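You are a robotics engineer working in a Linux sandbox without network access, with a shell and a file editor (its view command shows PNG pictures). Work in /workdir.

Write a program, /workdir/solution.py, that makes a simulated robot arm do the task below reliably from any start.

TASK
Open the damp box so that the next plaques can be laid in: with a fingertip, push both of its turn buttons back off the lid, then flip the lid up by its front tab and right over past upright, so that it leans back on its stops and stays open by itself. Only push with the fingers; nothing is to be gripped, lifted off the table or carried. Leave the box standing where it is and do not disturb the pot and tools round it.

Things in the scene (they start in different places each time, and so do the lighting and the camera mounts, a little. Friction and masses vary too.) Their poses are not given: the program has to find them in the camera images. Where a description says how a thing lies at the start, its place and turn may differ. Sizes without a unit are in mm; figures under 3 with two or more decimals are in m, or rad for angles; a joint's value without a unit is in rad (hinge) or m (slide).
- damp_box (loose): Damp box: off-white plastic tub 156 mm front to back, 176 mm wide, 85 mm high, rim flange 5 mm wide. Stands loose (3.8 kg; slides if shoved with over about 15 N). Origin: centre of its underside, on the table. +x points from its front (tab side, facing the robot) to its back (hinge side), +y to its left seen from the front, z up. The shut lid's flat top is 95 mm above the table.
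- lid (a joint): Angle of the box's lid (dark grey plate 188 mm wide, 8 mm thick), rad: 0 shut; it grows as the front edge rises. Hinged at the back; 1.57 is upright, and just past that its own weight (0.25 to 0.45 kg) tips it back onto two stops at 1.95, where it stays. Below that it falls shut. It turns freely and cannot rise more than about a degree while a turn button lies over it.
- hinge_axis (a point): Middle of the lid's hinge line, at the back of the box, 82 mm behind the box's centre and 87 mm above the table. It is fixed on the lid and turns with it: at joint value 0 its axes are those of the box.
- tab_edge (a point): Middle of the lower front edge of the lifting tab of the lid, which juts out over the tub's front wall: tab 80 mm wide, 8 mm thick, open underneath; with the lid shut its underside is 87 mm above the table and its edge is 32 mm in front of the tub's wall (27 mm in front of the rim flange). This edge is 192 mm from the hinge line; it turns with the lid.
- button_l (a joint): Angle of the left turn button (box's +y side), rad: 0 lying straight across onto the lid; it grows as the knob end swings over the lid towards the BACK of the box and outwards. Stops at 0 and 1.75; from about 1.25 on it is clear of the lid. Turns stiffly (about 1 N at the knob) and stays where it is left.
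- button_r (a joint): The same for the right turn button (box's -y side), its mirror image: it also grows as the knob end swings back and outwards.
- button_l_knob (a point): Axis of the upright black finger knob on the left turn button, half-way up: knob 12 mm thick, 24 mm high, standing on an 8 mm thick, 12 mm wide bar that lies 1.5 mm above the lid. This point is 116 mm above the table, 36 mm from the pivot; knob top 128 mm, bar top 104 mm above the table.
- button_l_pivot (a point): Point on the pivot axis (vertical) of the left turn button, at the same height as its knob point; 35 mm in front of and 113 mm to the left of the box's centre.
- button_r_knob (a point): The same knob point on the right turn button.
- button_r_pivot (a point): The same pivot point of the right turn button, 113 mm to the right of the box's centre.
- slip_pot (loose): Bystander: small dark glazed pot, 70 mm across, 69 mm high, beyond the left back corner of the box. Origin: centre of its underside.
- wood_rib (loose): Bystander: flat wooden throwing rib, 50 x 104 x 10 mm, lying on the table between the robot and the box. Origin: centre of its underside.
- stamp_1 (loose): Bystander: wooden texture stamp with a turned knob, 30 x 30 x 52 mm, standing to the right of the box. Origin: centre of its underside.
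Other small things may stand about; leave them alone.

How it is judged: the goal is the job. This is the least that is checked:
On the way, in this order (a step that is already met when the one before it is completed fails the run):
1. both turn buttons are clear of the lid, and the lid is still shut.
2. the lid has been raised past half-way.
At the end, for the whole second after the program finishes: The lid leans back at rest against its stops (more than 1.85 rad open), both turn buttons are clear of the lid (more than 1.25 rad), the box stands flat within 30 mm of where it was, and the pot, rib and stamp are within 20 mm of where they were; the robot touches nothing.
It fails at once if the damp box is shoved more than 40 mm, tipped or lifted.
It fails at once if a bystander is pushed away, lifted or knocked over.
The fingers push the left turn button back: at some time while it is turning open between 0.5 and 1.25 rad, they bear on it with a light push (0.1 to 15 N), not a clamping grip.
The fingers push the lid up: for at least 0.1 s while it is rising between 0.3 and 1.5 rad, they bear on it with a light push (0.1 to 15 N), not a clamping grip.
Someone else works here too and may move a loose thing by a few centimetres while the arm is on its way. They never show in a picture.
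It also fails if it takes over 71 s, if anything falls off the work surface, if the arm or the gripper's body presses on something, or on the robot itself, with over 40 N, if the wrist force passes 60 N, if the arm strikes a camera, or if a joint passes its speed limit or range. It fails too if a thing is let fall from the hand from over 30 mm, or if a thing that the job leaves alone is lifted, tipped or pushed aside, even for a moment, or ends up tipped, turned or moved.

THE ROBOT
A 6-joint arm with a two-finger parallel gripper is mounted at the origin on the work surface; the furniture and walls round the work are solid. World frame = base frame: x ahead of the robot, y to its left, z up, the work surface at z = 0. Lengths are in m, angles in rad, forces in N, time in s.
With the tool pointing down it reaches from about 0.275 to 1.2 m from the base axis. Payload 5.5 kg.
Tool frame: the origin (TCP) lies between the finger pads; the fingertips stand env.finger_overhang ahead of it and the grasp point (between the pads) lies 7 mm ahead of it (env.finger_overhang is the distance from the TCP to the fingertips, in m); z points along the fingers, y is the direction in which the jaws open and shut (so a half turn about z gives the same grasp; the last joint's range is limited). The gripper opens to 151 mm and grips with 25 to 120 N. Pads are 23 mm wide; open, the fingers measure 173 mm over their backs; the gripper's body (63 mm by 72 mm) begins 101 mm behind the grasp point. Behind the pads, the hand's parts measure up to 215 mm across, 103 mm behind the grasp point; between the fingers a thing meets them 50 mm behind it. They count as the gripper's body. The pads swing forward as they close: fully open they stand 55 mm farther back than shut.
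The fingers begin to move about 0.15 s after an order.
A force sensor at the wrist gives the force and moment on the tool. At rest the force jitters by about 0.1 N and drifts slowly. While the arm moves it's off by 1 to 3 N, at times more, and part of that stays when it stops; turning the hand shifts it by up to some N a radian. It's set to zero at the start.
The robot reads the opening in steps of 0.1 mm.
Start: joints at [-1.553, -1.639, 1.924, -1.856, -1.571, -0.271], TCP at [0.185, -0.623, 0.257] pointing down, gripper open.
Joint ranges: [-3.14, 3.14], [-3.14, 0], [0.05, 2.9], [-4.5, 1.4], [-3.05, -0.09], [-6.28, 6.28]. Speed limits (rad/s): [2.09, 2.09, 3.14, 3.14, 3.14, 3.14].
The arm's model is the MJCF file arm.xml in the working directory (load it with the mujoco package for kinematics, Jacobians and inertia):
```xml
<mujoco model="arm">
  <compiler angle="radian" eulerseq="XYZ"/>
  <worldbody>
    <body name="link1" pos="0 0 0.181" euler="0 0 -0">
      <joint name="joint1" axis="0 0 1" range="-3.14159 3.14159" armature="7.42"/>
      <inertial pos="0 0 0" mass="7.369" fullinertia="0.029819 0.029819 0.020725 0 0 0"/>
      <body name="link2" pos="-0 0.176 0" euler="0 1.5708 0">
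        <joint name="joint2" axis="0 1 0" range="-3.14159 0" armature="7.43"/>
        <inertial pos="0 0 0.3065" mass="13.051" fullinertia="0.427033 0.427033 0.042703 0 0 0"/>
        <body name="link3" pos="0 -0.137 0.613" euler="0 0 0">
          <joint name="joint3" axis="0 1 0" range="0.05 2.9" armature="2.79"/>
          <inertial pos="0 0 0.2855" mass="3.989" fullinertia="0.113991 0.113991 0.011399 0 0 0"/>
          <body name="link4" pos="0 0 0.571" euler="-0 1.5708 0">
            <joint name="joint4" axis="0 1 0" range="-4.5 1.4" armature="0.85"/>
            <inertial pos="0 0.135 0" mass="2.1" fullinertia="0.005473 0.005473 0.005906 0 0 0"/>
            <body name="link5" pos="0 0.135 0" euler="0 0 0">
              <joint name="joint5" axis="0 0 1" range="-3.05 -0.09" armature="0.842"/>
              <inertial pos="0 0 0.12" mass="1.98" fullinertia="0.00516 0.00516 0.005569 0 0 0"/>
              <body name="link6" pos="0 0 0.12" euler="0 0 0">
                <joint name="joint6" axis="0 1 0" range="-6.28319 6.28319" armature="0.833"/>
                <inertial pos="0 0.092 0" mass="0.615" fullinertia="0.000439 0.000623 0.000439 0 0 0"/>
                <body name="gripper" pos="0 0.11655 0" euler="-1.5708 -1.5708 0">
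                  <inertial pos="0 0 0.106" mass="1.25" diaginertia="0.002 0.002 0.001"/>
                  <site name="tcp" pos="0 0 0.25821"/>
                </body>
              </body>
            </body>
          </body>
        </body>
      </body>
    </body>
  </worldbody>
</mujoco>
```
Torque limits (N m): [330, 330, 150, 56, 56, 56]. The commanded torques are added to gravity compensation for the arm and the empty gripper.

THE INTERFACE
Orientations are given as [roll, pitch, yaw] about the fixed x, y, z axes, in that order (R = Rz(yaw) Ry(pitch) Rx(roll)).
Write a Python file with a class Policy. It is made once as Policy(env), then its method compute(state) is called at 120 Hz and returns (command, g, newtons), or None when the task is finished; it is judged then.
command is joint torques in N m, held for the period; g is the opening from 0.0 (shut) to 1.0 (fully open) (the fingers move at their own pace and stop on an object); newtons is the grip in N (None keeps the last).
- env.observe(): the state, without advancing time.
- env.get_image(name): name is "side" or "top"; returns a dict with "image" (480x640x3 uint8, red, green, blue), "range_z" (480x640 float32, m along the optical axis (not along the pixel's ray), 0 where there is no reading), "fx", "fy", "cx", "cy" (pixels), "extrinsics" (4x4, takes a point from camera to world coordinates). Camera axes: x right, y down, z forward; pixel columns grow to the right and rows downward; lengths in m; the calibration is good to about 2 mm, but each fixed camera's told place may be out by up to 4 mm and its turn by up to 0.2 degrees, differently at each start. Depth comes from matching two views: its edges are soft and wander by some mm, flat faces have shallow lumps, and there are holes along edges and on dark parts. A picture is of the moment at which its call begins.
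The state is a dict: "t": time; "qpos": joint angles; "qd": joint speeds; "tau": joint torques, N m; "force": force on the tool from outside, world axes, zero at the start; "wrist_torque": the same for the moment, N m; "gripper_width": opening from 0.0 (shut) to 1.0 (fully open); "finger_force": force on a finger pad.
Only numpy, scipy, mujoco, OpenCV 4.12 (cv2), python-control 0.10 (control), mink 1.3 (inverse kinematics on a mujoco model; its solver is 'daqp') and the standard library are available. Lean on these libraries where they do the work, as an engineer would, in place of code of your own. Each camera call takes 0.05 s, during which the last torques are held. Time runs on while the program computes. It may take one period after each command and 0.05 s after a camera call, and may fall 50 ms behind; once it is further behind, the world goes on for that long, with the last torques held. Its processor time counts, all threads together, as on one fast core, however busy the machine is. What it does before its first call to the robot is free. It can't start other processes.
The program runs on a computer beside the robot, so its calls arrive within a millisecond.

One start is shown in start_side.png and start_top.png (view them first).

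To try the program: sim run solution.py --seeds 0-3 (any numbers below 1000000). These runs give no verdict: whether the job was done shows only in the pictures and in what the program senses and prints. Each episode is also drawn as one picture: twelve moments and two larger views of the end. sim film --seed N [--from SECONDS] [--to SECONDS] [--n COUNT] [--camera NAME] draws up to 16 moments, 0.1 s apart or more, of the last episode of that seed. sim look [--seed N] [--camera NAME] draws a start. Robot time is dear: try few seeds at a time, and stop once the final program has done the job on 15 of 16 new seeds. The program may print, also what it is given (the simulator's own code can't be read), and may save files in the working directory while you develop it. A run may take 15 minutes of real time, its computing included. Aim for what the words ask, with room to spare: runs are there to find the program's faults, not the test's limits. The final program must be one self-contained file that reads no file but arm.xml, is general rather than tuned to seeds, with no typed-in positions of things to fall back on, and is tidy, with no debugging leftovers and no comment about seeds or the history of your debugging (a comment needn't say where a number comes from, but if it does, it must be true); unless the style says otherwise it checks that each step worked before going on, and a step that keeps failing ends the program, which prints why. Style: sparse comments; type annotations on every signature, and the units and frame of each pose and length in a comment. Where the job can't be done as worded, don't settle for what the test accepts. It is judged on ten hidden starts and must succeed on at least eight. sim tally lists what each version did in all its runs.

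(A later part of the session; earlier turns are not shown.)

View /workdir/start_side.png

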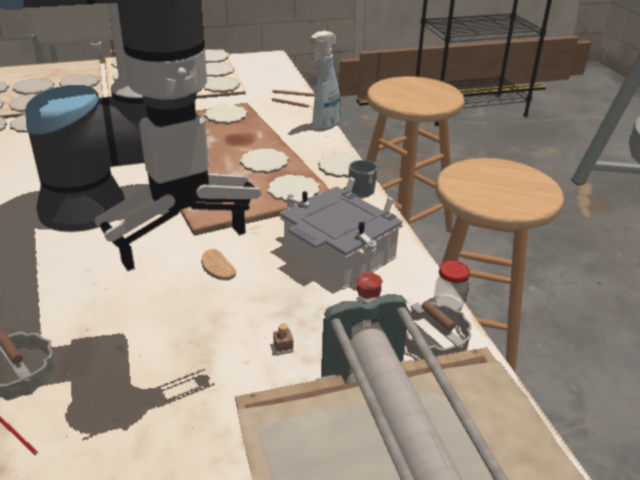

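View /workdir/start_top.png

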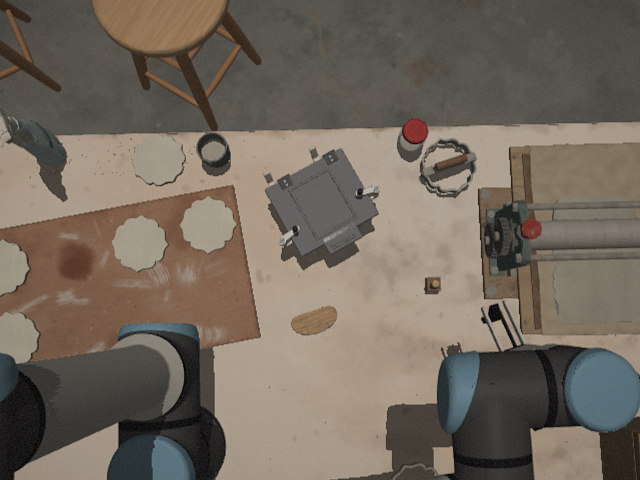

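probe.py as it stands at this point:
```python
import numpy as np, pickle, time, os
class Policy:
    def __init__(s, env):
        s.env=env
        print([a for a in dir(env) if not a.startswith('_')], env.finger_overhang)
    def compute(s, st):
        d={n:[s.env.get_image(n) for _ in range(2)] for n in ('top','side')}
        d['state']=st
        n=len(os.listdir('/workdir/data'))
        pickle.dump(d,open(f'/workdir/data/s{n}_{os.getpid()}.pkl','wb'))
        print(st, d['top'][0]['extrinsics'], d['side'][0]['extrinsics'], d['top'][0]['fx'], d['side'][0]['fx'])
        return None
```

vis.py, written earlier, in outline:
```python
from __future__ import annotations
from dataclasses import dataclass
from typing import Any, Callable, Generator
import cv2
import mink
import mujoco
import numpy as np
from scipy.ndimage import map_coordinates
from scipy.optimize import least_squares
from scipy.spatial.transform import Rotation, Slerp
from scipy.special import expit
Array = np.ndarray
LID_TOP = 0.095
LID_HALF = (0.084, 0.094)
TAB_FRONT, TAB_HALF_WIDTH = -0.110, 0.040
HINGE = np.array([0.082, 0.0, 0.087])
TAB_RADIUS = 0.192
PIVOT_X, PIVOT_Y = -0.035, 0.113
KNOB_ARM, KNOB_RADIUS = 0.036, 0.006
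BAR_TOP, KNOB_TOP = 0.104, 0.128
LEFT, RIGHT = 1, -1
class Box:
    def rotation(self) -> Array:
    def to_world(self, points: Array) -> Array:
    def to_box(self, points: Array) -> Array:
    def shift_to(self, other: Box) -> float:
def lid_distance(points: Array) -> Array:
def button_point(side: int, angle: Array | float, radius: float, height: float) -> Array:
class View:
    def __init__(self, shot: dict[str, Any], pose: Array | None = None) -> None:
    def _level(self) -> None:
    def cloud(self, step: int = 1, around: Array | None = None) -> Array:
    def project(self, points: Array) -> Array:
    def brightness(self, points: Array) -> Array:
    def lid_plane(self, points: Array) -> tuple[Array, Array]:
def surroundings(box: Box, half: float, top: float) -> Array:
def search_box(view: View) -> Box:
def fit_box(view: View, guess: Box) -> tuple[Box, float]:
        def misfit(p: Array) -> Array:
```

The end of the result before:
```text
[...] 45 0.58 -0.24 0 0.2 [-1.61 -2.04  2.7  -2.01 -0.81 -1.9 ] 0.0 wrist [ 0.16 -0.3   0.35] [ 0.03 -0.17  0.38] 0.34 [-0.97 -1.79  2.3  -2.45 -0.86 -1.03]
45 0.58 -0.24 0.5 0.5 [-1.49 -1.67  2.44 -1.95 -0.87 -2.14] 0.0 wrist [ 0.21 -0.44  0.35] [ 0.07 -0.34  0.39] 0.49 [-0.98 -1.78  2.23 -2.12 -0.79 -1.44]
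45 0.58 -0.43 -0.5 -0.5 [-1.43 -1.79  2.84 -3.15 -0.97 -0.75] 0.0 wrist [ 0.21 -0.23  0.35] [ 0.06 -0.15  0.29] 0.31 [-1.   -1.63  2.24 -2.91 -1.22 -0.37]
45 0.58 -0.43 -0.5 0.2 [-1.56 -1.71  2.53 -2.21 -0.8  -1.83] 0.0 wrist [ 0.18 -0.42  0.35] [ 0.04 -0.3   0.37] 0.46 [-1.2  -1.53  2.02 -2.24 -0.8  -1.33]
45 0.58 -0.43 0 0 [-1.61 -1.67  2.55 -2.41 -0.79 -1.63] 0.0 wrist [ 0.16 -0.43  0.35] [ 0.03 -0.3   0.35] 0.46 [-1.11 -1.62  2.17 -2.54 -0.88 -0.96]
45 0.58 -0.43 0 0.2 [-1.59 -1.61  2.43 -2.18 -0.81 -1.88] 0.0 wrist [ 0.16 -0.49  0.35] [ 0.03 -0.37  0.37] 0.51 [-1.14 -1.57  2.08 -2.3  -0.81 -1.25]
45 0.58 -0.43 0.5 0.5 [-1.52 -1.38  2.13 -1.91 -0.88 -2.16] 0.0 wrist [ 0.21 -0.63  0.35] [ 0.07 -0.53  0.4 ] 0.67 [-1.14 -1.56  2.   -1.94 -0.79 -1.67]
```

```bash
cd /workdir; cat > arm.py <<'E'


PERIOD = 1 / 120
Command = tuple[Array, float, float]
Steps = Generator[Command, None, Any]
Pose = tuple[Array, Array]  # fingertip position (m) and tool rotation matrix, world frame


class Arm:
    """Tracks fingertip paths by inverse kinematics and computed torque, with the fingers shut."""

    BANDWIDTH = 24.0  # rad/s
    GRIP = 25.0  # N

    def __init__(self, overhang: float) -> None:
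        self.overhang = overhang
        self.model = mujoco.MjModel.from_xml_path("arm.xml")
        self.model.opt.gravity[:] = 0.0
        self.data = mujoco.MjData(self.model)
        self.reference = mink.Configuration(self.model)
        self.task = mink.FrameTask("tcp", "site", position_cost=1.0, orientation_cost=0.3)
        self.limits = [mink.ConfigurationLimit(self.model, min_distance_from_limits=0.05)]
        self.state: dict[str, Any] = {}
        self.bias = np.zeros(6)

    def sense(self, state: dict[str, Any]) -> None:
        if not self.state:
            self.reference.update(state["qpos"])
        self.state = state
        self.data.qpos[:], self.data.qvel[:] = state["qpos"], state["qd"]
        mujoco.mj_forward(self.model, self.data)

    def _fingertip(self, data: mujoco.MjData) -> Pose:
        rotation = data.site("tcp").xmat.reshape(3, 3).copy()
        return data.site("tcp").xpos + self.overhang * rotation[:, 2], rotation

    def pose(self) -> Pose:
        return self._fingertip(self.data)

    def target(self) -> Pose:
        return self._fingertip(self.reference.data)

    def _aim(self, pose: Pose) -> Array:
        tip, rotation = pose
        self.task.set_target(mink.SE3.from_rotation_and_translation(
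            mink.SO3.from_matrix(rotation), tip - self.overhang * rotation[:, 2]))
        step = mink.solve_ik(self.reference, [self.task], 1.0, "daqp", 1e-8, limits=self.limits)
        self.reference.integrate_inplace(step, 1.0)
        return self.reference.q

    def _command(self, q: Array, qd: Array, qdd: Array) -> Command:
        error = q - self.state["qpos"]
        w = self.BANDWIDTH
        inertial = np.zeros((2, 6))
        mujoco.mj_mulM(self.model, self.data, inertial[0], qdd + w * w * error + 1.8 * w * (qd - self.state["qd"]))
        mujoco.mj_mulM(self.model, self.data, inertial[1], 4.0 * w * w * error * PERIOD)
        most = np.array([25.0, 25.0, 15.0, 6.0, 6.0, 6.0])
        self.bias = np.clip(self.bias + inertial[1], -most, most)
        return inertial[0] + self.data.qfrc_bias + self.bias, 0.0, self.GRIP

    def hold(self, seconds: float) -> Steps:
        end = self.state["t"] + seconds
        while self.state["t"] < end:
            yield self._command(self.reference.q, np.zeros(6), np.zeros(6))

    def follow(self, path: Callable[[float], Pose], seconds: float, max_force: float) -> Steps:
        """Runs path from 0 to 1; stops and returns False if the wrist force changes by max_force (N)."""
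        baseline = self.state["force"].copy()
        felt = np.zeros(3)
        q, qd = self.reference.q, np.zeros(6)
        for u in np.linspace(0.0, 1.0, int(seconds / PERIOD) + 1)[1:]:
            felt += 0.3 * (self.state["force"] - baseline - felt)
            if np.linalg.norm(felt) > max_force:
                self.reference.update(self.state["qpos"])
                return False
            q_next = self._aim(path(u ** 3 * (10 - 15 * u + 6 * u * u)))
            qd_next = (q_next - q) / PERIOD
            yield self._command(q, (qd + qd_next) / 2, (qd_next - qd) / PERIOD)
            q, qd = q_next, qd_next
        return True

    def move(self, goal: Pose, speed: float, max_force: float) -> Steps:
        """Straight move at a mean speed (m/s)."""
        start = self.target()
        turns = Rotation.from_matrix([start[1], goal[1]])
        slerp = Slerp([0.0, 1.0], turns)
        seconds = max(np.linalg.norm(goal[0] - start[0]) / speed, (turns[0].inv() * turns[1]).magnitude() / 1.0, 0.4)

        def path(s: float) -> Pose:
            return start[0] + s * (goal[0] - start[0]), slerp(min(s, 1.0)).as_matrix()

        return (yield from self.follow(path, seconds + 0.2, max_force))
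E
cat > p2.py <<'E'

import pickle
def down(yaw):
    y=np.array([np.cos(yaw),np.sin(yaw),0]);z=np.array([0,0,-1.]);return np.c_[np.cross(y,z),y,z]
class Policy:
    def __init__(s,env):
        s.env=env;s.arm=Arm(env.finger_overhang);s.g=s.run();s.log=[];s.shots=[]
    def compute(s,st):
        s.arm.sense(st)
        s.log.append(np.r_[st['t'],(s.arm.pose()[0]-s.arm.target()[0]),st['force'],st['qd'],s.arm.bias,st['gripper_width'],s.arm.reference.q-st['qpos']])
        return next(s.g,None)
    def snap(s):
        yield from s.arm.hold(.4)
        s.shots.append((s.arm.pose(),s.env.get_image('side'),s.env.get_image('top')))
        yield from s.arm.hold(.2)
    def run(s):
        a=s.arm
        yield from a.move((np.array([.26,-.9,.45]),down(np.pi-.3)),.25,30)
        yield from s.snap()
        yield from a.move((np.array([.26,-.9,.45]),down(np.pi/2-.3)),.25,30)
        yield from s.snap()
        z=np.array([.8,.3,-.52]);z/=np.linalg.norm(z);y=np.cross([0,0,1],z);y/=np.linalg.norm(y)
        yield from a.move((np.array([.40,-.42,.3]),np.c_[np.cross(y,z),y,z]),.25,30)
        yield from s.snap()
        pickle.dump((s.shots,np.array(s.log)),open('/workdir/data/g.pkl','wb'))
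E
cat vis.py arm.py p2.py > probe.py; sim run probe.py --seeds 1
cat > t2.py <<'E'
import pickle
from vis import *
np.set_printoptions(precision=2,suppress=True,linewidth=200)
S,L=pickle.load(open('data/g.pkl','rb'))
for r in L[::20]: print(r[0].round(2),r[1:4]*1e3,r[4:7],r[13:19],r[19].round(3))
print(np.unique(np.diff(L[:,0]).round(4),return_counts=True))
ims=[]
for (p,R),s,t in S:
  for c in (s,t)[:1+(len(ims)==2)]:
    v=View(c);I=c['image'][:,:,::-1].copy();u=v.project(p);M=np.array([[3,0,300-3*u[0]],[0,3,600-3*u[1]]],float)
    if c is t: M=np.array([[5,0,300-5*u[0]],[0,5,200-5*u[1]]],float)
    I=cv2.warpAffine(I,M,(600,750),flags=cv2.INTER_CUBIC);I=(255*(I/255)**.6).astype(np.uint8)
    for d in np.arange(0,.15,.02):
      for o in ([0,0,0],[0,.02,0],[0,-.02,0],[.02,0,0],[-.02,0,0]):
        w=M@np.r_[v.project(p+R@(np.array(o)-[0,0,d])),1];cv2.circle(I,(int(w[0]),int(w[1])),2,(0,0,255) if o[1] else (0,255,0) if o[0] else (255,255,0),-1)
    ims.append(I)
cv2.imwrite('a.png',np.hstack(ims))
E
python t2.py
```

View /workdir/a.png

```text
seed 1: ran (8.81 s)
  peaks (forces smoothed over 0.04 s; joint_speed as a share of its limit): {'wrist_N': 1.72, 'joint_speed': 0.53}
seed 1 drawn, picture: /workdir/pics/film_7_1.png
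1 run
0.0 [0. 0. 0.] [0. 0. 0.] [0. 0. 0. 0. 0. 0.] 1.0
0.17 [0. 0. 0.] [ 0.04  1.57 -0.12] [-0.04 -0.02 -0.11 -0.02  0.    0.01] 0.991
0.33 [ 0.02 -0.04  0.03] [-0.77  0.78 -0.31] [ 0.12  0.24 -0.04  0.02 -0.    0.02] 0.859
0.5 [-0.02 -0.02 -0.05] [-0.46  2.04 -0.19] [ 0.07  0.37 -0.15  0.05 -0.01  0.06] 0.663
0.67 [-0.01 -0.01 -0.07] [-0.69  0.65 -1.83] [ 0.17  0.48 -0.39  0.11 -0.01  0.13] 0.463
0.83 [-0.03 -0.03  0.01] [-0.97 -0.12 -0.17] [ 0.33  0.67 -0.67  0.17 -0.01  0.2 ] 0.286
1.0 [-0.03 -0.02 -0.02] [-0.44 -1.16  1.12] [ 0.61  0.95 -0.85  0.23 -0.    0.24] 0.109
1.17 [-0.01  0.02 -0.04] [-1.04 -1.68 -0.23] [ 0.53  1.11 -0.97  0.25 -0.    0.25] 0.0
1.33 [-0.01  0.03 -0.02] [ 0.1  -1.13  1.38] [ 0.39  0.93 -0.96  0.24 -0.    0.21] -0.0
1.5 [0.04 0.05 0.02] [-0.4  -0.84  0.49] [ 0.35  0.86 -0.8   0.16  0.    0.14] 0.0
1.67 [0.01 0.01 0.11] [-0.52  0.11  0.01] [ 0.14  0.6  -0.6   0.1   0.    0.07] 0.0
1.83 [ 0.03 -0.02  0.02] [-0.63 -0.18 -0.14] [ 0.01  0.31 -0.3   0.04 -0.02  0.03] 0.0
2.0 [-0.03 -0.02  0.04] [-0.64 -0.11  0.15] [-0.05  0.08 -0.11  0.02 -0.01  0.01] -0.0
2.27 [0.04 0.04 0.01] [-0.08 -0.04  0.2 ] [ 1.49 -0.   -0.01 -0.09 -0.01 -0.  ] -0.0
2.43 [ 0.05 -0.05 -0.03] [-1.21 -0.13 -0.16] [ 0.73 -0.14 -0.05 -0.05 -0.    0.01] 0.0
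2.6 [-0.01  0.    0.01] [-1.15  0.07 -0.11] [ 0.35 -0.34 -0.04 -0.02  0.02  0.05] 0.0
2.77 [0.05 0.   0.03] [-1.32  0.12  0.51] [ 0.15 -0.06 -0.04 -0.01  0.01  0.13] -0.0
2.93 [-0.01 -0.01  0.01] [-1.68  0.13  0.73] [0.07 0.01 0.02 0.01 0.01 0.27] -0.0
3.1 [-0.01 -0.01  0.04] [-1.82  0.11 -0.21] [0.07 0.11 0.06 0.01 0.01 0.41] 0.0
3.27 [ 0.04  0.01 -0.02] [-1.95  0.68 -0.34] [0.08 0.11 0.07 0.   0.01 0.51] 0.0
3.43 [ 0.02  0.   -0.03] [-1.74  0.72  0.28] [ 0.05 -0.04  0.01  0.    0.    0.55] 0.0
3.6 [ 0.02  0.01 -0.01] [-1.93  0.84 -0.78] [ 0.01  0.07  0.03  0.02 -0.01  0.51] 0.0
3.77 [-0.    0.02 -0.02] [-2.07  1.64 -0.4 ] [ 0.06 -0.03 -0.05  0.01 -0.01  0.4 ] -0.0
3.93 [-0.02  0.    0.01] [-2.31  1.15 -0.08] [ 0.03  0.06 -0.01  0.01 -0.02  0.28] -0.0
4.1 [-0.04  0.   -0.01] [-2.37  1.11  0.01] [ 0.01  0.11 -0.   -0.01 -0.    0.15] 0.0
4.27 [ 0.04  0.   -0.  ] [-2.17  1.11 -0.09] [-0.02  0.07  0.01 -0.01  0.01  0.07] 0.0
4.53 [0.01 0.05 1.39] [-2.21  1.16 -0.28] [-0.06  0.15 -0.01 -0.    0.02  0.02] 0.0
4.7 [-0.01 -0.05 -0.35] [-2.15  0.77 -0.11] [-0.57  3.57  1.44  0.09  0.04 -0.01] -0.0
4.87 [-0.02 -0.02 -0.19] [-1.69  0.31  0.49] [-0.25  1.28  0.67  0.04  0.02 -0.02] -0.0
5.03 [-0.01  0.02 -0.14] [-2.28 -0.08  0.6 ] [-0.14  0.38  0.45  0.    0.04 -0.04] -0.0
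5.2 [-0.    0.01 -0.  ] [-2.28  0.37  0.7 ] [-0.26 -0.24  0.48 -0.05  0.08 -0.06] -0.0
5.37 [-0.04 -0.02  0.02] [-2.57 -0.    0.11] [-0.49 -0.87  0.63 -0.11  0.13 -0.11] -0.0
5.53 [-0.06 -0.03 -0.03] [-1.92  0.56  0.28] [-0.65 -1.09  0.94 -0.13  0.2  -0.16] -0.0
5.7 [ 0.01 -0.03  0.01] [-3.29  0.35 -1.04] [-0.74 -1.3   1.06 -0.11  0.24 -0.23] -0.0
5.87 [-0.03 -0.04 -0.02] [-2.46  0.75 -0.81] [-0.77 -1.22  1.08 -0.05  0.26 -0.27] -0.0
6.03 [ 0.03 -0.02 -0.01] [-2.52  0.15 -0.35] [-0.78 -1.12  0.97  0.01  0.27 -0.33] -0.0
6.2 [ 0.03 -0.02 -0.03] [-3.    1.83 -1.69] [-0.83 -1.    0.82  0.07  0.24 -0.37] 0.0
6.37 [ 0.03 -0.01 -0.02] [-2.51  1.03 -2.8 ] [-0.59 -0.79  0.63  0.13  0.18 -0.35] 0.0
6.53 [ 0.   -0.05  0.05] [-2.1   0.93 -2.13] [-0.43 -0.48  0.44  0.14  0.12 -0.3 ] 0.0
6.7 [0.02 0.01 0.02] [-2.66 -0.02 -1.98] [-0.23 -0.24  0.35  0.12  0.07 -0.23] -0.0
6.87 [ 0.01 -0.    0.01] [-1.8   0.41 -1.75] [-0.16 -0.11  0.25  0.08  0.04 -0.13] 0.0
7.03 [ 0.02  0.04 -0.01] [-1.74  0.44 -1.71] [ 0.07 -0.03  0.18  0.05  0.01 -0.07] 0.0
7.2 [0.04 0.03 0.01] [-1.9   0.11 -1.5 ] [-0.15  0.03  0.1   0.03  0.01 -0.04] 0.0
7.47 [-0.11  0.03  0.  ] [-2.04  0.34 -1.47] [-0.02  0.62  0.07  0.04  0.03  0.06] 0.0
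(array([0.01, 0.01, 0.11, 0.11]), array([575, 287,   2,   1]))
```

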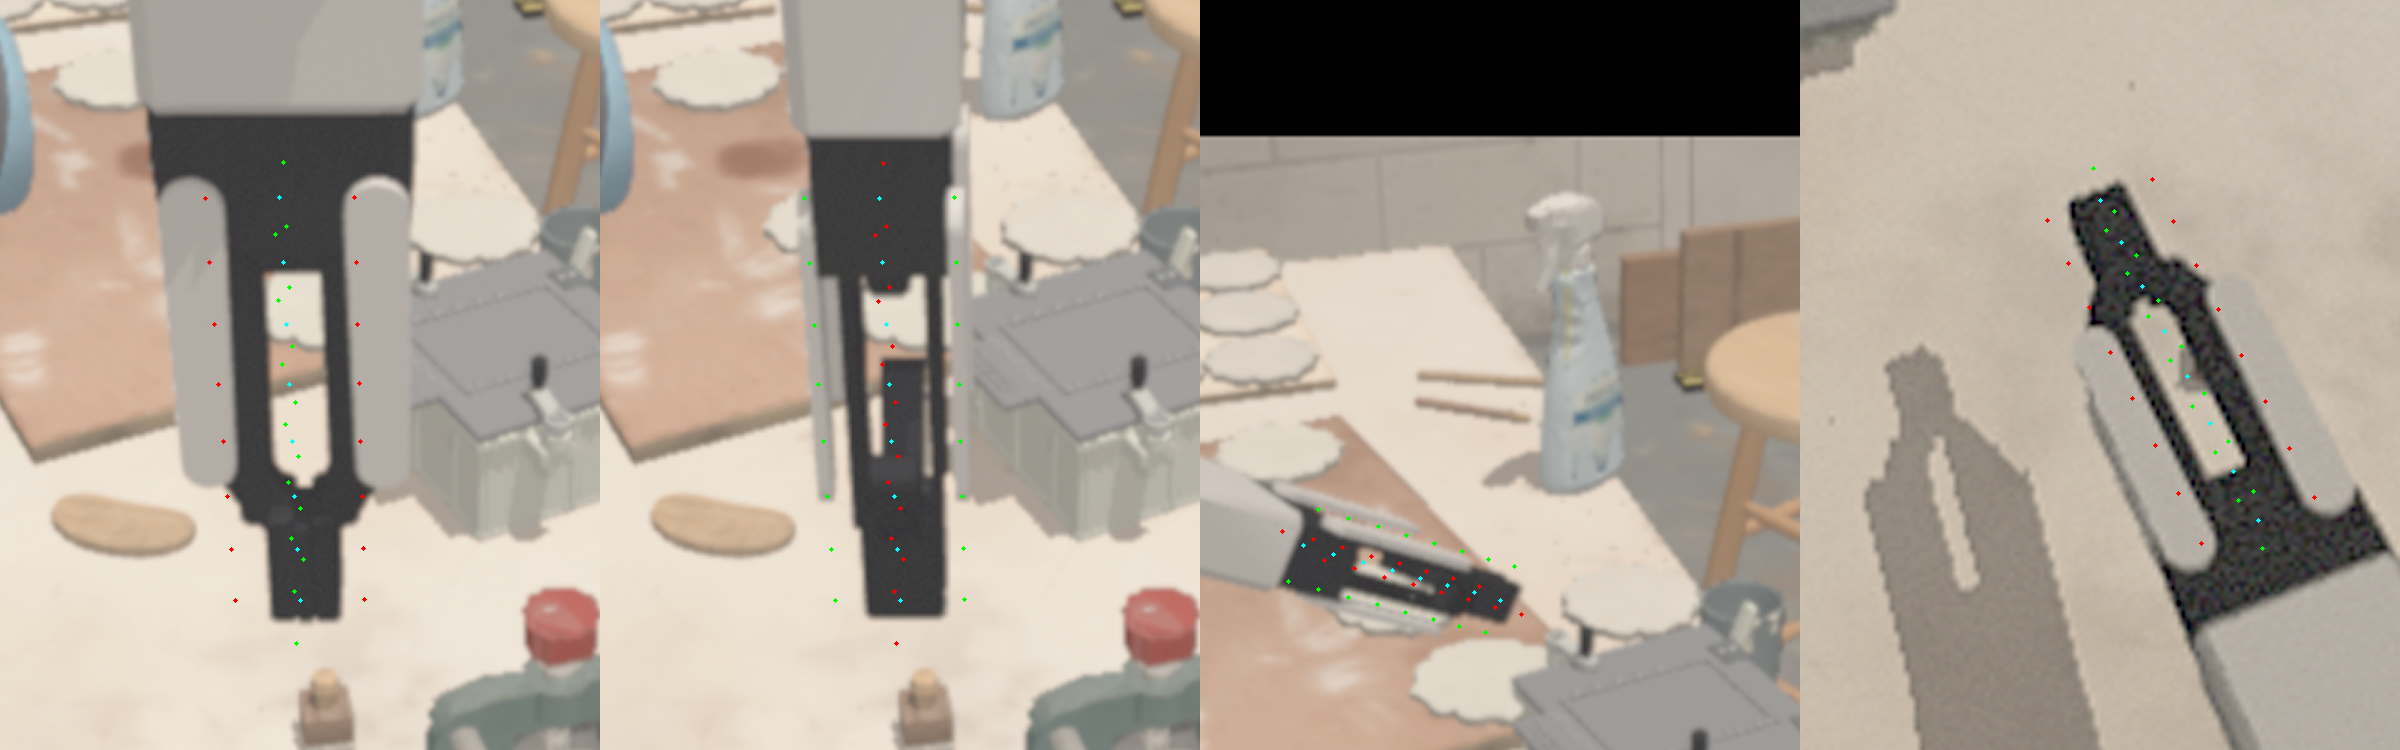

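```bash
cd /workdir; cat > solution.py <<'E'
"""Opens the damp box with the shut fingers: pushes both turn buttons back, then flips the lid over.

Lengths are in m, angles in rad, forces in N and times in s. The world frame is the robot's base
frame. The box frame has x from front to back, y to the left and z up from the table.
"""
from __future__ import annotations

from dataclasses import dataclass
from typing import Any, Callable, Generator

import cv2
import mink
import mujoco
import numpy as np
from scipy.interpolate import CubicSpline
from scipy.ndimage import map_coordinates
from scipy.optimize import least_squares
from scipy.spatial.transform import Rotation, Slerp
from scipy.special import expit

Array = np.ndarray
Pose = tuple[Array, Array]  # fingertip centre (m) and tool rotation matrix, world frame
Command = tuple[Array, float, float]
Steps = Generator[Command, None, Any]

# The box: m, box frame.
LID_TOP = 0.095
LID_HALF = (0.084, 0.094)
TAB_FRONT, TAB_HALF_WIDTH = -0.110, 0.040
HINGE = np.array([0.082, 0.0, 0.087])
PIVOT_X, PIVOT_Y = -0.035, 0.113
KNOB_ARM, KNOB_RADIUS = 0.036, 0.006
BAR_TOP, KNOB_TOP = 0.104, 0.128
SIDES = {"left": 1, "right": -1}

# The hand: m, tool frame.
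TIP_HALF = 0.0113  # the shut fingers end in a nearly square block
TIP_TO_WRIST = 0.40

# Pushing the buttons.
HOVER_HEIGHT, PUSH_HEIGHT = 0.170, BAR_TOP + 0.008  # m, fingertip above the table
BUTTON_LEAD, BUTTON_GOAL, BUTTON_CLEAR = 0.33, 1.57, 1.36  # rad

# Lifting the lid.
FINGER_SLOPE = 0.61  # rad below level, about the box's y axis
LIFT_RADIUS = 0.176  # m from the hinge line, under the tab
LIFT_START, LIFT_END, LID_OPEN = -0.12, 1.82, 1.87  # rad about the hinge line
WRIST_ROOM = 0.37  # m kept between the wrist and the base axis

PARK = np.array([0.19, -0.46, 0.21])  # m, world: fingertip place that leaves both cameras a clear view
TRAVEL_SPEED, NEAR_SPEED = 0.28, 0.08  # m/s, mean
TRAVEL_FORCE, TOUCH_FORCE, LIFT_FORCE = 15.0, 7.0, 11.0  # N at which a move stops
MOVED = 0.010  # m, shift that counts as the box having been moved
ATTEMPTS = 4
LAST_START = 57.0  # s, a later attempt would not end in time
PERIOD = 1 / 120


class Failure(Exception):
    """The job cannot go on."""


@dataclass(frozen=True)
class Box:
    """Pose of the box on the table: m and rad, world frame."""

    x: float
    y: float
    yaw: float

    def rotation(self) -> Array:
        c, s = np.cos(self.yaw), np.sin(self.yaw)
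        return np.array([[c, -s, 0.0], [s, c, 0.0], [0.0, 0.0, 1.0]])

    def to_world(self, points: Array) -> Array:
        return points @ self.rotation().T + (self.x, self.y, 0.0)

    def to_box(self, points: Array) -> Array:
        return (points - (self.x, self.y, 0.0)) @ self.rotation()

    def block(self, half: float, *heights: float) -> Array:
        """World corners (m) of squares round the box's centre, of a half width and at heights (m)."""
        return self.to_world(np.array([[x, y, z] for x in (-half, half) for y in (-half, half) for z in heights]))

    def shift_to(self, other: Box) -> float:
        """Largest distance (m) between like corners of the box in the two poses."""
        half = LID_HALF[0]
        return float(np.linalg.norm(self.block(half, 0.0) - other.block(half, 0.0), axis=1).max())


def lid_distance(points: Array) -> Array:
    """Signed distance (m, negative inside) of box-frame points (m) from the shut lid's outline."""
    x, y = points[..., 0], np.abs(points[..., 1])
    plate = np.maximum(np.abs(x) - LID_HALF[0], y - LID_HALF[1])
    tab = np.maximum(np.maximum(TAB_FRONT - x, x), y - TAB_HALF_WIDTH)
    return np.minimum(plate, tab)


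def knob_point(side: int, angle: Array | float, height: float) -> Array:
    """Point (m, box frame) at a height (m) on the knob's axis, for a button angle (rad)."""
    return np.stack([PIVOT_X + KNOB_ARM * np.sin(angle), side * (PIVOT_Y - KNOB_ARM * np.cos(angle)),
                     np.full_like(angle, height)], axis=-1)


class View:
    """One picture with depth, its camera pose levelled against the table top."""

    def __init__(self, shot: dict[str, Any], pose: Array | None = None) -> None:
        self.grey = cv2.cvtColor(shot["image"], cv2.COLOR_RGB2GRAY).astype(np.float32)
        self.depth = shot["range_z"]
        self.focal = np.array([shot["fx"], shot["fy"]])
        self.centre = np.array([shot["cx"], shot["cy"]])
        self.pose = np.array(shot["extrinsics"]) if pose is None else pose  # camera to world, m
        if pose is None:
            self._level()

    def _level(self) -> None:
        points = self.cloud(step=4)
        points = points[np.abs(points[:, 2]) < 0.012]
        basis = np.c_[points[:, :2] - self.pose[:2, 3], np.ones(len(points))]
        flat = np.ones(len(points), bool)
        for tolerance in (0.006, 0.004, 0.003, 0.003, 0.003):  # m
            plane = np.linalg.lstsq(basis[flat], points[flat, 2], rcond=None)[0]
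            flat = np.abs(basis @ plane - points[:, 2]) < tolerance
        self.pose[:3, :3] = Rotation.from_rotvec([-plane[1], plane[0], 0.0]).as_matrix() @ self.pose[:3, :3]
        self.pose[2, 3] -= plane[2]

    def cloud(self, step: int = 1, around: Array | None = None) -> Array:
        """World points (m) of every step-th pixel, within the window that holds the world points around."""
        low, high = np.zeros(2, int), np.array(self.depth.shape[::-1])
        if around is not None:
            pixels = self.project(around).astype(int)
            low, high = np.clip(pixels.min(axis=0), low, high), np.clip(pixels.max(axis=0), low, high)
        rows, cols = np.mgrid[low[1]:high[1]:step, low[0]:high[0]:step].reshape(2, -1)
        depth = self.depth[rows, cols]
        rays = np.c_[(np.c_[cols, rows] - self.centre) / self.focal, np.ones(len(depth))]
        return (rays * depth[:, None])[depth > 0] @ self.pose[:3, :3].T + self.pose[:3, 3]

    def project(self, points: Array) -> Array:
        """Pixels (column, row) of world points (m)."""
        local = (points - self.pose[:3, 3]) @ self.pose[:3, :3]
        return local[..., :2] / local[..., 2:] * self.focal + self.centre

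    def brightness(self, points: Array) -> Array:
        """Grey levels seen at world points (m)."""
        return map_coordinates(self.grey, np.moveaxis(self.project(points)[..., ::-1], -1, 0), order=1)

    def lid_plane(self, points: Array) -> tuple[Array, Array]:
        """Where the unblocked rays to points cross the lid top's plane (m, world), and which end there."""
        points = points[points[:, 2] < LID_TOP + 0.008]
        eye = self.pose[:3, 3]
        crossings = eye + (points - eye) * ((LID_TOP - eye[2]) / (points[:, 2:] - eye[2]))
        return crossings, points[:, 2] > LID_TOP - 0.012


def search_box(view: View) -> Box:
    """Rough pose of the shut box, by matching the lid's outline over the whole picture."""
    cell, half = 0.006, 23  # m, cells
    crossings, on_lid = view.lid_plane(view.cloud(step=2))
    origin = crossings[:, :2].min(axis=0)
    index = ((crossings[:, :2] - origin) / cell).round().astype(int)
    grid = np.zeros(index.max(axis=0) + 1, np.float32)
    grid[index[:, 0], index[:, 1]] = np.where(on_lid, 1.0, -1.0)
    offsets = np.moveaxis(np.mgrid[-half:half + 1, -half:half + 1, 0:1][..., 0], 0, -1) * cell
    matches = []
    for yaw in np.arange(-1.2, 1.21, 0.1):
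        distance = lid_distance(Box(0.0, 0.0, yaw).to_box(offsets))
        template = np.select([distance < 0.0, distance < 0.025], [1.0, -1.5]).astype(np.float32)
        _, score, _, (col, row) = cv2.minMaxLoc(cv2.matchTemplate(grid, template, cv2.TM_CCORR))
        matches.append((score, *(origin + (np.array([row, col]) + half) * cell), yaw))
    return Box(*max(matches)[1:])


def fit_box(view: View, guess: Box) -> tuple[Box, float]:
    """Refined pose of the shut box, and the share of the pixels along its outline that agree with it."""
    crossings, on_lid = view.lid_plane(view.cloud(around=guess.block(0.14, LID_TOP)))
    params = np.array([guess.x, guess.y, guess.yaw, 0.0])  # the last is how far the outline swells, m
    for band, softness in ((0.025, 0.004), (0.012, 0.0015)):  # m
        local = Box(*params[:3]).to_box(crossings)
        at_button = (np.abs(local[:, 0] + 0.015) < 0.035) & (np.abs(local[:, 1]) > 0.07)
        used = (np.abs(lid_distance(local)) < band) & ~at_button
        if used.sum() < 500:
            return guess, 0.0
        points, labels = crossings[used], on_lid[used]

        def misfit(p: Array) -> Array:
            return expit((p[3] - lid_distance(Box(*p[:3]).to_box(points))) / softness) - labels

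        fit = least_squares(misfit, params, x_scale=[1, 1, 10, 1], ftol=1e-3, max_nfev=12)
        params = fit.x
    return Box(*params[:3]), float(np.mean(np.abs(fit.fun) < 0.5))


def button_angle(view: View, box: Box, side: int) -> float | None:
    """Angle (rad) of the dark, raised spot on the knob's arc, or None if there is no such spot."""
    angles = np.arange(-0.15, 1.95, 0.02)
    knobs = knob_point(side, angles, KNOB_TOP - 0.003)
    spots = np.array([[0, 0, 0], [2, 0, 0], [-2, 0, 0], [0, 2, 0], [0, -2, 0], [0, 0, -6]]) * 1e-3  # m
    grey = view.brightness(box.to_world(knobs[:, None] + spots)).mean(axis=1)
    best = np.argmin(grey)
    points = box.to_box(view.cloud(around=box.block(0.14, LID_TOP, KNOB_TOP)))
    heights = points[np.linalg.norm(points[:, :2] - knobs[best, :2], axis=1) < 0.008, 2]
    raised = np.sum(np.abs(heights - KNOB_TOP) < KNOB_TOP - BAR_TOP) >= 3
    return float(angles[best]) if raised and grey[best] < 0.7 * np.median(grey) else None


def lid_angle(view: View, box: Box) -> float:
    """Angle (rad) of the lid if it stands well up, else 0."""
    points = box.to_box(view.cloud(around=box.block(0.16, LID_TOP, 0.27))) - HINGE
    radius, angle = np.hypot(points[:, 0], points[:, 2]), np.arctan2(points[:, 2], -points[:, 0])
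    on_lid = (np.abs(points[:, 1]) < 0.06) & (np.abs(radius - 0.11) < 0.04) & (np.abs(angle - 1.4) < 0.9)
    return float(np.median(angle[on_lid])) if on_lid.sum() > 200 else 0.0


def pointing_down(heading: float) -> Array:
    """Tool rotation (world frame) with the fingers down and one finger's back facing a heading (rad)."""
    return Rotation.from_euler("xyz", [np.pi, 0.0, heading - np.pi / 2]).as_matrix()


def button_pose(box: Box, side: int, angle: float, height: float) -> Pose:
    """Pose in which a finger's back lies square against the knob at an angle (rad), tip at a height (m)."""
    tangent = np.array([np.cos(angle), side * np.sin(angle), 0.0])
    tip = knob_point(side, angle, height) - (KNOB_RADIUS + TIP_HALF) * tangent
    return box.to_world(tip), pointing_down(box.yaw + side * angle)


def lift_pose(box: Box, swing: float, angle: float, back: float = 0.0) -> Pose:
    """Pose with the fingers' leading upper corner at an angle (rad) about the hinge, drawn back by back (m).

    The fingers' upper face is a ramp parallel to the tab's edge; swing (rad) turns the hand within it.
    """
    rotation = Rotation.from_euler("YX", [np.pi / 2 + FINGER_SLOPE, -swing]).as_matrix()
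    corner = HINGE + LIFT_RADIUS * np.array([-np.cos(angle), 0.0, np.sin(angle)])
    tip = corner + rotation @ np.array([TIP_HALF, TIP_HALF * min(swing / 0.2, 1.0), -back])
    return box.to_world(tip), box.rotation() @ rotation


def choose_swing(box: Box) -> float:
    """Least swing (rad) of the hand that keeps the wrist away from the robot's base all through the lift."""
    for swing in np.arange(0.0, 0.96, 0.05):
        poses = [lift_pose(box, swing, angle, back) for angle in (LIFT_START, 1.0, LIFT_END) for back in (0.0, 0.07)]
        if min(np.linalg.norm((tip - TIP_TO_WRIST * rotation[:, 2])[:2]) for tip, rotation in poses) > WRIST_ROOM:
            break
    return float(swing)


class Arm:
    """Tracks fingertip paths by inverse kinematics and computed torque, with the fingers shut."""

    BANDWIDTH = 24.0  # rad/s
    MAX_SPEED = 0.6 * np.array([2.09, 2.09, 3.14, 3.14, 3.14, 3.14])  # rad/s
    MAX_BIAS = np.array([15.0, 15.0, 10.0, 4.0, 4.0, 4.0])  # N m
    GRIP = 25.0  # N

    def __init__(self, overhang: float) -> None:
        self.overhang = overhang  # m, TCP to fingertips
        self.model = mujoco.MjModel.from_xml_path("arm.xml")
        self.model.opt.gravity[:] = 0.0
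        self.data = mujoco.MjData(self.model)
        self.solver = mink.Configuration(self.model)
        self.task = mink.FrameTask("tcp", "site", position_cost=1.0, orientation_cost=0.3)
        self.limits = [mink.ConfigurationLimit(self.model, min_distance_from_limits=0.05)]
        self.state: dict[str, Any] = {}
        self.target = np.zeros(6)  # rad, joint angles being tracked
        self.bias = np.zeros(6)  # N m, integral term

    def sense(self, state: dict[str, Any]) -> None:
        if not self.state:
            self.target = np.array(state["qpos"])
        self.state = state
        self.data.qpos[:], self.data.qvel[:] = state["qpos"], state["qd"]
        mujoco.mj_forward(self.model, self.data)

    def pose(self) -> Pose:
        """The pose being tracked."""
        self.solver.update(self.target)
        site = self.solver.data.site("tcp")
        rotation = site.xmat.reshape(3, 3).copy()
        return site.xpos + self.overhang * rotation[:, 2], rotation

    def _plan(self, path: Callable[[float], Pose]) -> CubicSpline:
        """Joint angles (rad) along a path that begins at the present pose."""
        shares = np.linspace(0.0, 1.0, 17)
        self.solver.update(self.target)
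        angles = [self.target]
        for share in shares[1:]:
            tip, rotation = path(share)
            self.task.set_target(mink.SE3.from_rotation_and_translation(
                mink.SO3.from_matrix(rotation), tip - self.overhang * rotation[:, 2]))
            for _ in range(8):
                step = mink.solve_ik(self.solver, [self.task], 1.0, "daqp", 1e-8, limits=self.limits)
                self.solver.integrate_inplace(step, 1.0)
                if np.linalg.norm(self.task.compute_error(self.solver)) < 1e-4:
                    break
            else:
                raise Failure(f"the fingertip cannot reach {np.round(tip, 3)}")
            angles.append(self.solver.q)
        return CubicSpline(shares, angles)

    def _track(self, speed: Array | float = 0.0, acceleration: Array | float = 0.0) -> Command:
        error, w = self.target - self.state["qpos"], self.BANDWIDTH
        inertia = np.zeros((6, 6))
        for row, unit in zip(inertia, np.eye(6)):
            mujoco.mj_mulM(self.model, self.data, row, unit)
        self.bias = np.clip(self.bias + inertia @ error * (4.0 * w * w * PERIOD), -self.MAX_BIAS, self.MAX_BIAS)
        wanted = acceleration + w * w * error + 1.8 * w * (speed - self.state["qd"])
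        return inertia @ wanted + self.data.qfrc_bias + self.bias, 0.0, self.GRIP

    def hold(self, seconds: float) -> Steps:
        end = self.state["t"] + seconds
        while self.state["t"] < end:
            yield self._track()

    def rest(self) -> Steps:
        """Settles, then leaves gravity compensation alone to hold the arm while the program is busy."""
        yield from self.hold(0.15)
        self.bias[:] = 0.0
        yield np.zeros(6), 0.0, self.GRIP

    def follow(self, path: Callable[[float], Pose], seconds: float, max_force: float) -> Steps:
        """Runs a path from 0 to 1, stopping if the wrist force changes by max_force (N); returns how far it got."""
        spline = self._plan(path)
        u = np.linspace(0.0, 1.0, 41)
        peak = np.abs(spline(minimum_jerk(u)[0], 1) * minimum_jerk(u)[1][:, None]).max(axis=0)
        seconds = max(seconds, (peak / self.MAX_SPEED).max())
        yield from self.hold(0.03)
        start, baseline, felt = self.state["t"], np.array(self.state["force"]), np.zeros(3)
        while self.state["t"] < start + seconds:
            share, rate, gain = minimum_jerk((self.state["t"] - start) / seconds)
            felt += 0.3 * (self.state["force"] - baseline - felt)
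            if np.linalg.norm(felt) > max_force:
                yield from self.hold(0.1)
                return float(share)
            self.target, slope = spline(share), spline(share, 1)
            yield self._track(slope * rate / seconds, (slope * gain + spline(share, 2) * rate ** 2) / seconds ** 2)
        self.target = spline(1.0)
        return 1.0

    def move(self, goal: Pose, speed: float, max_force: float) -> Steps:
        """Moves straight to a pose at a mean speed (m/s); returns whether it got there."""
        tip, rotation = self.pose()
        slerp = Slerp([0.0, 1.0], Rotation.from_matrix([rotation, goal[1]]))

        def path(share: float) -> Pose:
            return tip + share * (goal[0] - tip), slerp(share).as_matrix()

        return (yield from self.follow(path, 0.3 + np.linalg.norm(goal[0] - tip) / speed, max_force)) == 1.0

    def sweep(self, pose_at: Callable[[float], Pose], start: float, end: float, rate: float, max_force: float) -> Steps:
        """Follows an arc from one angle to another (rad) at a mean rate (rad/s); returns the angle reached."""
        def path(share: float) -> Pose:
            return pose_at(start + share * (end - start))

        share = yield from self.follow(path, 0.3 + abs(end - start) / rate, max_force)
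        return end if share == 1.0 else start + share * (end - start)


def minimum_jerk(u: Any) -> tuple[Any, Any, Any]:
    """Progress at the share u of a move's time, and its first and second derivatives."""
    return u ** 3 * (10 - 15 * u + 6 * u * u), 30 * (u * (1 - u)) ** 2, 60 * u * (1 - u) * (1 - 2 * u)


class Policy:
    def __init__(self, env: Any) -> None:
        cv2.setNumThreads(1)
        self.env = env
        self.arm = Arm(env.finger_overhang)
        self.cameras: dict[str, Array] = {}  # levelled camera-to-world poses, m
        self.box: Box
        self.box_from_side: Box  # the side camera's fit is biased, so it is only compared with itself
        self.buttons: dict[str, float] = {}  # rad
        self.steps = self._job()

    def compute(self, state: dict[str, Any]) -> Command | None:
        self.arm.sense(state)
        try:
            return next(self.steps, None)
        except Failure as failure:
            self._report(f"giving up: {failure}")
            return None

    def _report(self, text: str) -> None:
        print(f"{self.arm.state['t']:5.1f} s  {text}")

    def _job(self) -> Steps:
        yield from self._survey()
        for name in SIDES:
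            yield from self._clear_button(name)
        yield from self._open_lid()
        self._report("the box is open")

    def _look(self, camera: str) -> Steps:
        yield from self.arm.rest()
        view = View(self.env.get_image(camera), self.cameras.get(camera))
        self.cameras[camera] = view.pose
        return view

    def _survey(self) -> Steps:
        """Measures the pose of the shut box and the angles of its buttons."""
        for _ in range(ATTEMPTS):
            side_view = yield from self._look("side")
            top_view = yield from self._look("top")
            box, agreement = fit_box(top_view, search_box(top_view))
            angles = {name: button_angle(top_view, box, side) for name, side in SIDES.items()}
            if agreement > 0.85 and None not in angles.values():
                self.box, self.buttons = box, angles
                self.box_from_side, _ = fit_box(side_view, box)
                self._report(f"box at ({box.x:.3f}, {box.y:.3f}) m, turned {box.yaw:.2f} rad; "
                             f"buttons at {angles['left']:.2f} and {angles['right']:.2f} rad")
                yield from self.arm.hold(0.15)
                return
        raise Failure("the shut box and its two knobs cannot be made out")

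    def _box_in_place(self) -> Steps:
        """Checks with the side camera, which sees past the hand, that nobody has moved the box."""
        for _ in range(2):
            box, agreement = fit_box((yield from self._look("side")), self.box_from_side)
            if agreement > 0.75 and box.shift_to(self.box_from_side) < MOVED:
                yield from self.arm.hold(0.1)
                return True
        self._report("the box has been moved")
        return False

    def _park(self) -> Steps:
        """Rises clear of the shut box and leaves the cameras' view."""
        tip, rotation = self.arm.pose()
        if tip[2] < HOVER_HEIGHT - 0.005:
            yield from self.arm.move((np.r_[tip[:2], HOVER_HEIGHT], rotation), 2 * NEAR_SPEED, TRAVEL_FORCE)
        if not (yield from self.arm.move((PARK, pointing_down(0.0)), TRAVEL_SPEED, TRAVEL_FORCE)):
            raise Failure("the hand met something on its way back")

    def _check_attempt(self, attempt: int, goal: str) -> None:
        if attempt >= ATTEMPTS or self.arm.state["t"] > LAST_START:
            raise Failure(f"could not {goal} ({attempt} attempts made, {self.arm.state['t']:.0f} s used)")

    def _clear_button(self, name: str) -> Steps:
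        attempt = 0
        while self.buttons[name] < BUTTON_CLEAR:
            self._check_attempt(attempt, f"turn the {name} button clear of the lid")
            attempt += 1
            yield from self._push_button(name)
            yield from self._park()
            yield from self._survey()

    def _push_button(self, name: str) -> Steps:
        """Lowers the fingertip in front of the knob and walks the knob round its arc."""
        def pose_at(angle: float, height: float = PUSH_HEIGHT) -> Pose:
            return button_pose(self.box, SIDES[name], angle, height)

        start = self.buttons[name] - BUTTON_LEAD
        for height, speed, force in ((HOVER_HEIGHT, TRAVEL_SPEED, TRAVEL_FORCE), (PUSH_HEIGHT, NEAR_SPEED, TOUCH_FORCE)):
            if not (yield from self.arm.move(pose_at(start, height), speed, force)):
                self._report(f"the hand met something on its way to the {name} button")
                return
            if not (yield from self._box_in_place()):
                return
        reached = yield from self.arm.sweep(pose_at, start, BUTTON_GOAL, 0.8, TOUCH_FORCE)
        if reached < BUTTON_GOAL:
            self._report(f"the {name} button resisted at {reached:.2f} rad")
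        yield from self.arm.sweep(pose_at, reached, reached - 0.15, 0.8, TRAVEL_FORCE)

    def _open_lid(self) -> Steps:
        attempt = 0
        while True:
            self._check_attempt(attempt, "open the lid")
            attempt += 1
            yield from self._lift_lid()
            yield from self._park()
            angle = lid_angle((yield from self._look("top")), self.box)
            self._report(f"lid at {angle:.2f} rad")
            if angle > LID_OPEN:
                yield from self.arm.hold(0.3)
                return
            if angle > 0.0:
                raise Failure("the lid stands up but does not lean on its stops")
            yield from self._survey()
            for name in SIDES:
                yield from self._clear_button(name)

    def _lift_lid(self) -> Steps:
        """Slides the fingertip under the tab and carries it round the hinge until the lid tips back."""
        swing = choose_swing(self.box)

        def pose_at(angle: float, back: float = 0.0) -> Pose:
            return lift_pose(self.box, swing, angle, back)

        outside = pose_at(LIFT_START, 0.07)
        above = np.r_[outside[0][:2], HOVER_HEIGHT], outside[1]
        for pose, speed in ((above, TRAVEL_SPEED), (outside, 2 * NEAR_SPEED)):
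            if not (yield from self.arm.move(pose, speed, TRAVEL_FORCE)):
                self._report("the hand met something on its way to the tab")
                return
        if not (yield from self._box_in_place()):
            return
        if not (yield from self.arm.move(pose_at(LIFT_START), NEAR_SPEED, TOUCH_FORCE)):
            self._report("the fingertip met something on its way under the tab")
        elif (yield from self._box_in_place()):
            reached = yield from self.arm.sweep(pose_at, LIFT_START, LIFT_END, 0.4, LIFT_FORCE)
            if reached == LIFT_END:
                yield from self.arm.move(pose_at(LIFT_END, 0.07), 2 * NEAR_SPEED, TRAVEL_FORCE)
                return
            self._report(f"the lid resisted at {reached:.2f} rad; lowering it again")
            yield from self.arm.sweep(pose_at, reached, LIFT_START, 0.5, 2 * TRAVEL_FORCE)
        yield from self.arm.move(outside, NEAR_SPEED, TRAVEL_FORCE)
E
cat > t3.py <<'E'
# offline: geometry + reachability of the whole sequence over a grid of box poses
from solution import *
import itertools,time
np.set_printoptions(precision=3,suppress=True,linewidth=200)
print(pointing_down(0.29))
for sw in (0,.6):
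    p,R=lift_pose(Box(0,0,0),sw,LIFT_START);print(p,R[:,2],R[:,0]);print(np.array([p+R@[i*TIP_HALF,j*TIP_HALF,0] for i in(-1,1) for j in (-1,1)]))
q0=np.array([-1.553, -1.639, 1.924, -1.856, -1.571, -0.271])
a=Arm(.025)
def line(goal):
    tip,r=a.pose();sl=Slerp([0,1],Rotation.from_matrix([r,goal[1]]));return lambda s:(tip+s*(goal[0]-tip),sl(s).as_matrix())
for x,y,yaw in itertools.product((.42,.6),(-.2,-.45),(-.55,0,.55)):
    b=Box(x,y,yaw);a.target=q0;Q=[];T=[]
    def go(path):
        t=time.process_time();s=a._plan(path);T.append(time.process_time()-t);a.target=s(1.);Q.extend(s(np.linspace(0,1,20)))
    try:
        for sd in(1,-1):
            go(line(button_pose(b,sd,-.4,.17)));go(line(button_pose(b,sd,-.4,.112)));go(lambda s:button_pose(b,sd,-.4+2*s,.112));go(line((PARK,pointing_down(0))))
        sw=choose_swing(b);o=lift_pose(b,sw,LIFT_START,.07);go(line((np.r_[o[0][:2],.17],o[1])));go(line(o));go(line(lift_pose(b,sw,LIFT_START)));go(lambda s:lift_pose(b,sw,LIFT_START+1.94*s));go(line(lift_pose(b,sw,LIFT_END,.07)));go(line((PARK,pointing_down(0))))
        print(x,y,yaw,'swing',round(sw,2),np.min(Q,0),np.max(Q,0),round(max(T),3))
    except Failure as e: print(x,y,yaw,e,len(T))
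E
python t3.py
```

```text
[[ 0.286 -0.958 -0.   ]
 [-0.958 -0.286 -0.   ]
 [ 0.     0.    -1.   ]]
[-0.099  0.     0.057] [ 0.82   0.    -0.573] [-0.573  0.    -0.82 ]
[[-0.093 -0.011  0.066]
 [-0.093  0.011  0.066]
 [-0.106 -0.011  0.047]
 [-0.106  0.011  0.047]]
[-0.104  0.009  0.06 ] [ 0.676  0.565 -0.473] [-0.573 -0.    -0.82 ]
[[-0.093  0.     0.066]
 [-0.103  0.019  0.073]
 [-0.106  0.     0.047]
 [-0.116  0.019  0.055]]
0.42 -0.2 -0.55 swing 0.95 [-2.254 -2.11   1.924 -2.037 -1.571 -0.271] [-0.611 -1.639  2.717 -0.961 -0.567  2.686] 0.016
0.42 -0.2 0 swing 0.5 [-2.054 -2.178  1.924 -2.055 -1.571 -0.682] [-0.653 -1.639  2.589 -1.093 -0.653  2.213] 0.01
0.42 -0.2 0.55 swing 0.0 [-1.949 -2.219  1.924 -2.071 -1.571 -1.348] [-0.769 -1.639  2.523 -1.192 -0.69   1.76 ] 0.011
0.42 -0.45 -0.55 swing 0.45 [-2.208 -1.965  1.924 -2.255 -1.571 -0.437] [-0.958 -1.556  2.652 -1.331 -0.542  2.486] 0.01
0.42 -0.45 0 swing 0.0 [-2.105 -1.912  1.924 -2.275 -1.571 -1.049] [-1.019 -1.488  2.542 -1.5   -0.61   2.002] 0.011
0.42 -0.45 0.55 swing 0.0 [-1.811 -1.912  1.924 -2.085 -1.571 -1.699] [-1.092 -1.303  2.28  -1.324 -0.731  1.529] 0.01
0.6 -0.2 -0.55 swing 0.95 [-1.726 -1.932  1.924 -2.088 -1.571 -0.271] [-0.445 -1.534  2.689 -1.214 -0.353  2.961] 0.01
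0.6 -0.2 0 swing 0.35 [-1.682 -2.01   1.924 -2.439 -1.571 -0.488] [-0.459 -1.52   2.675 -1.406 -0.568  2.45 ] 0.023
0.6 -0.2 0.55 swing 0.0 [-1.553 -1.964  1.924 -2.23  -1.571 -1.102] [-0.523 -1.457  2.484 -1.515 -0.61   1.965] 0.016
0.6 -0.45 -0.55 swing 0.4 [-1.738 -1.964  1.86  -2.941 -1.571 -0.271] [-0.749 -1.368  2.717 -1.643 -0.556  2.723] 0.01
0.6 -0.45 0 swing 0.0 [-1.706 -1.912  1.769 -2.817 -1.571 -0.812] [-0.783 -1.298  2.553 -1.685 -0.61   2.232] 0.009
0.6 -0.45 0.55 swing 0.0 [-1.553 -1.912  1.711 -2.088 -1.571 -1.433] [-0.854 -1.247  2.184 -1.513 -0.627  1.728] 0.009
```

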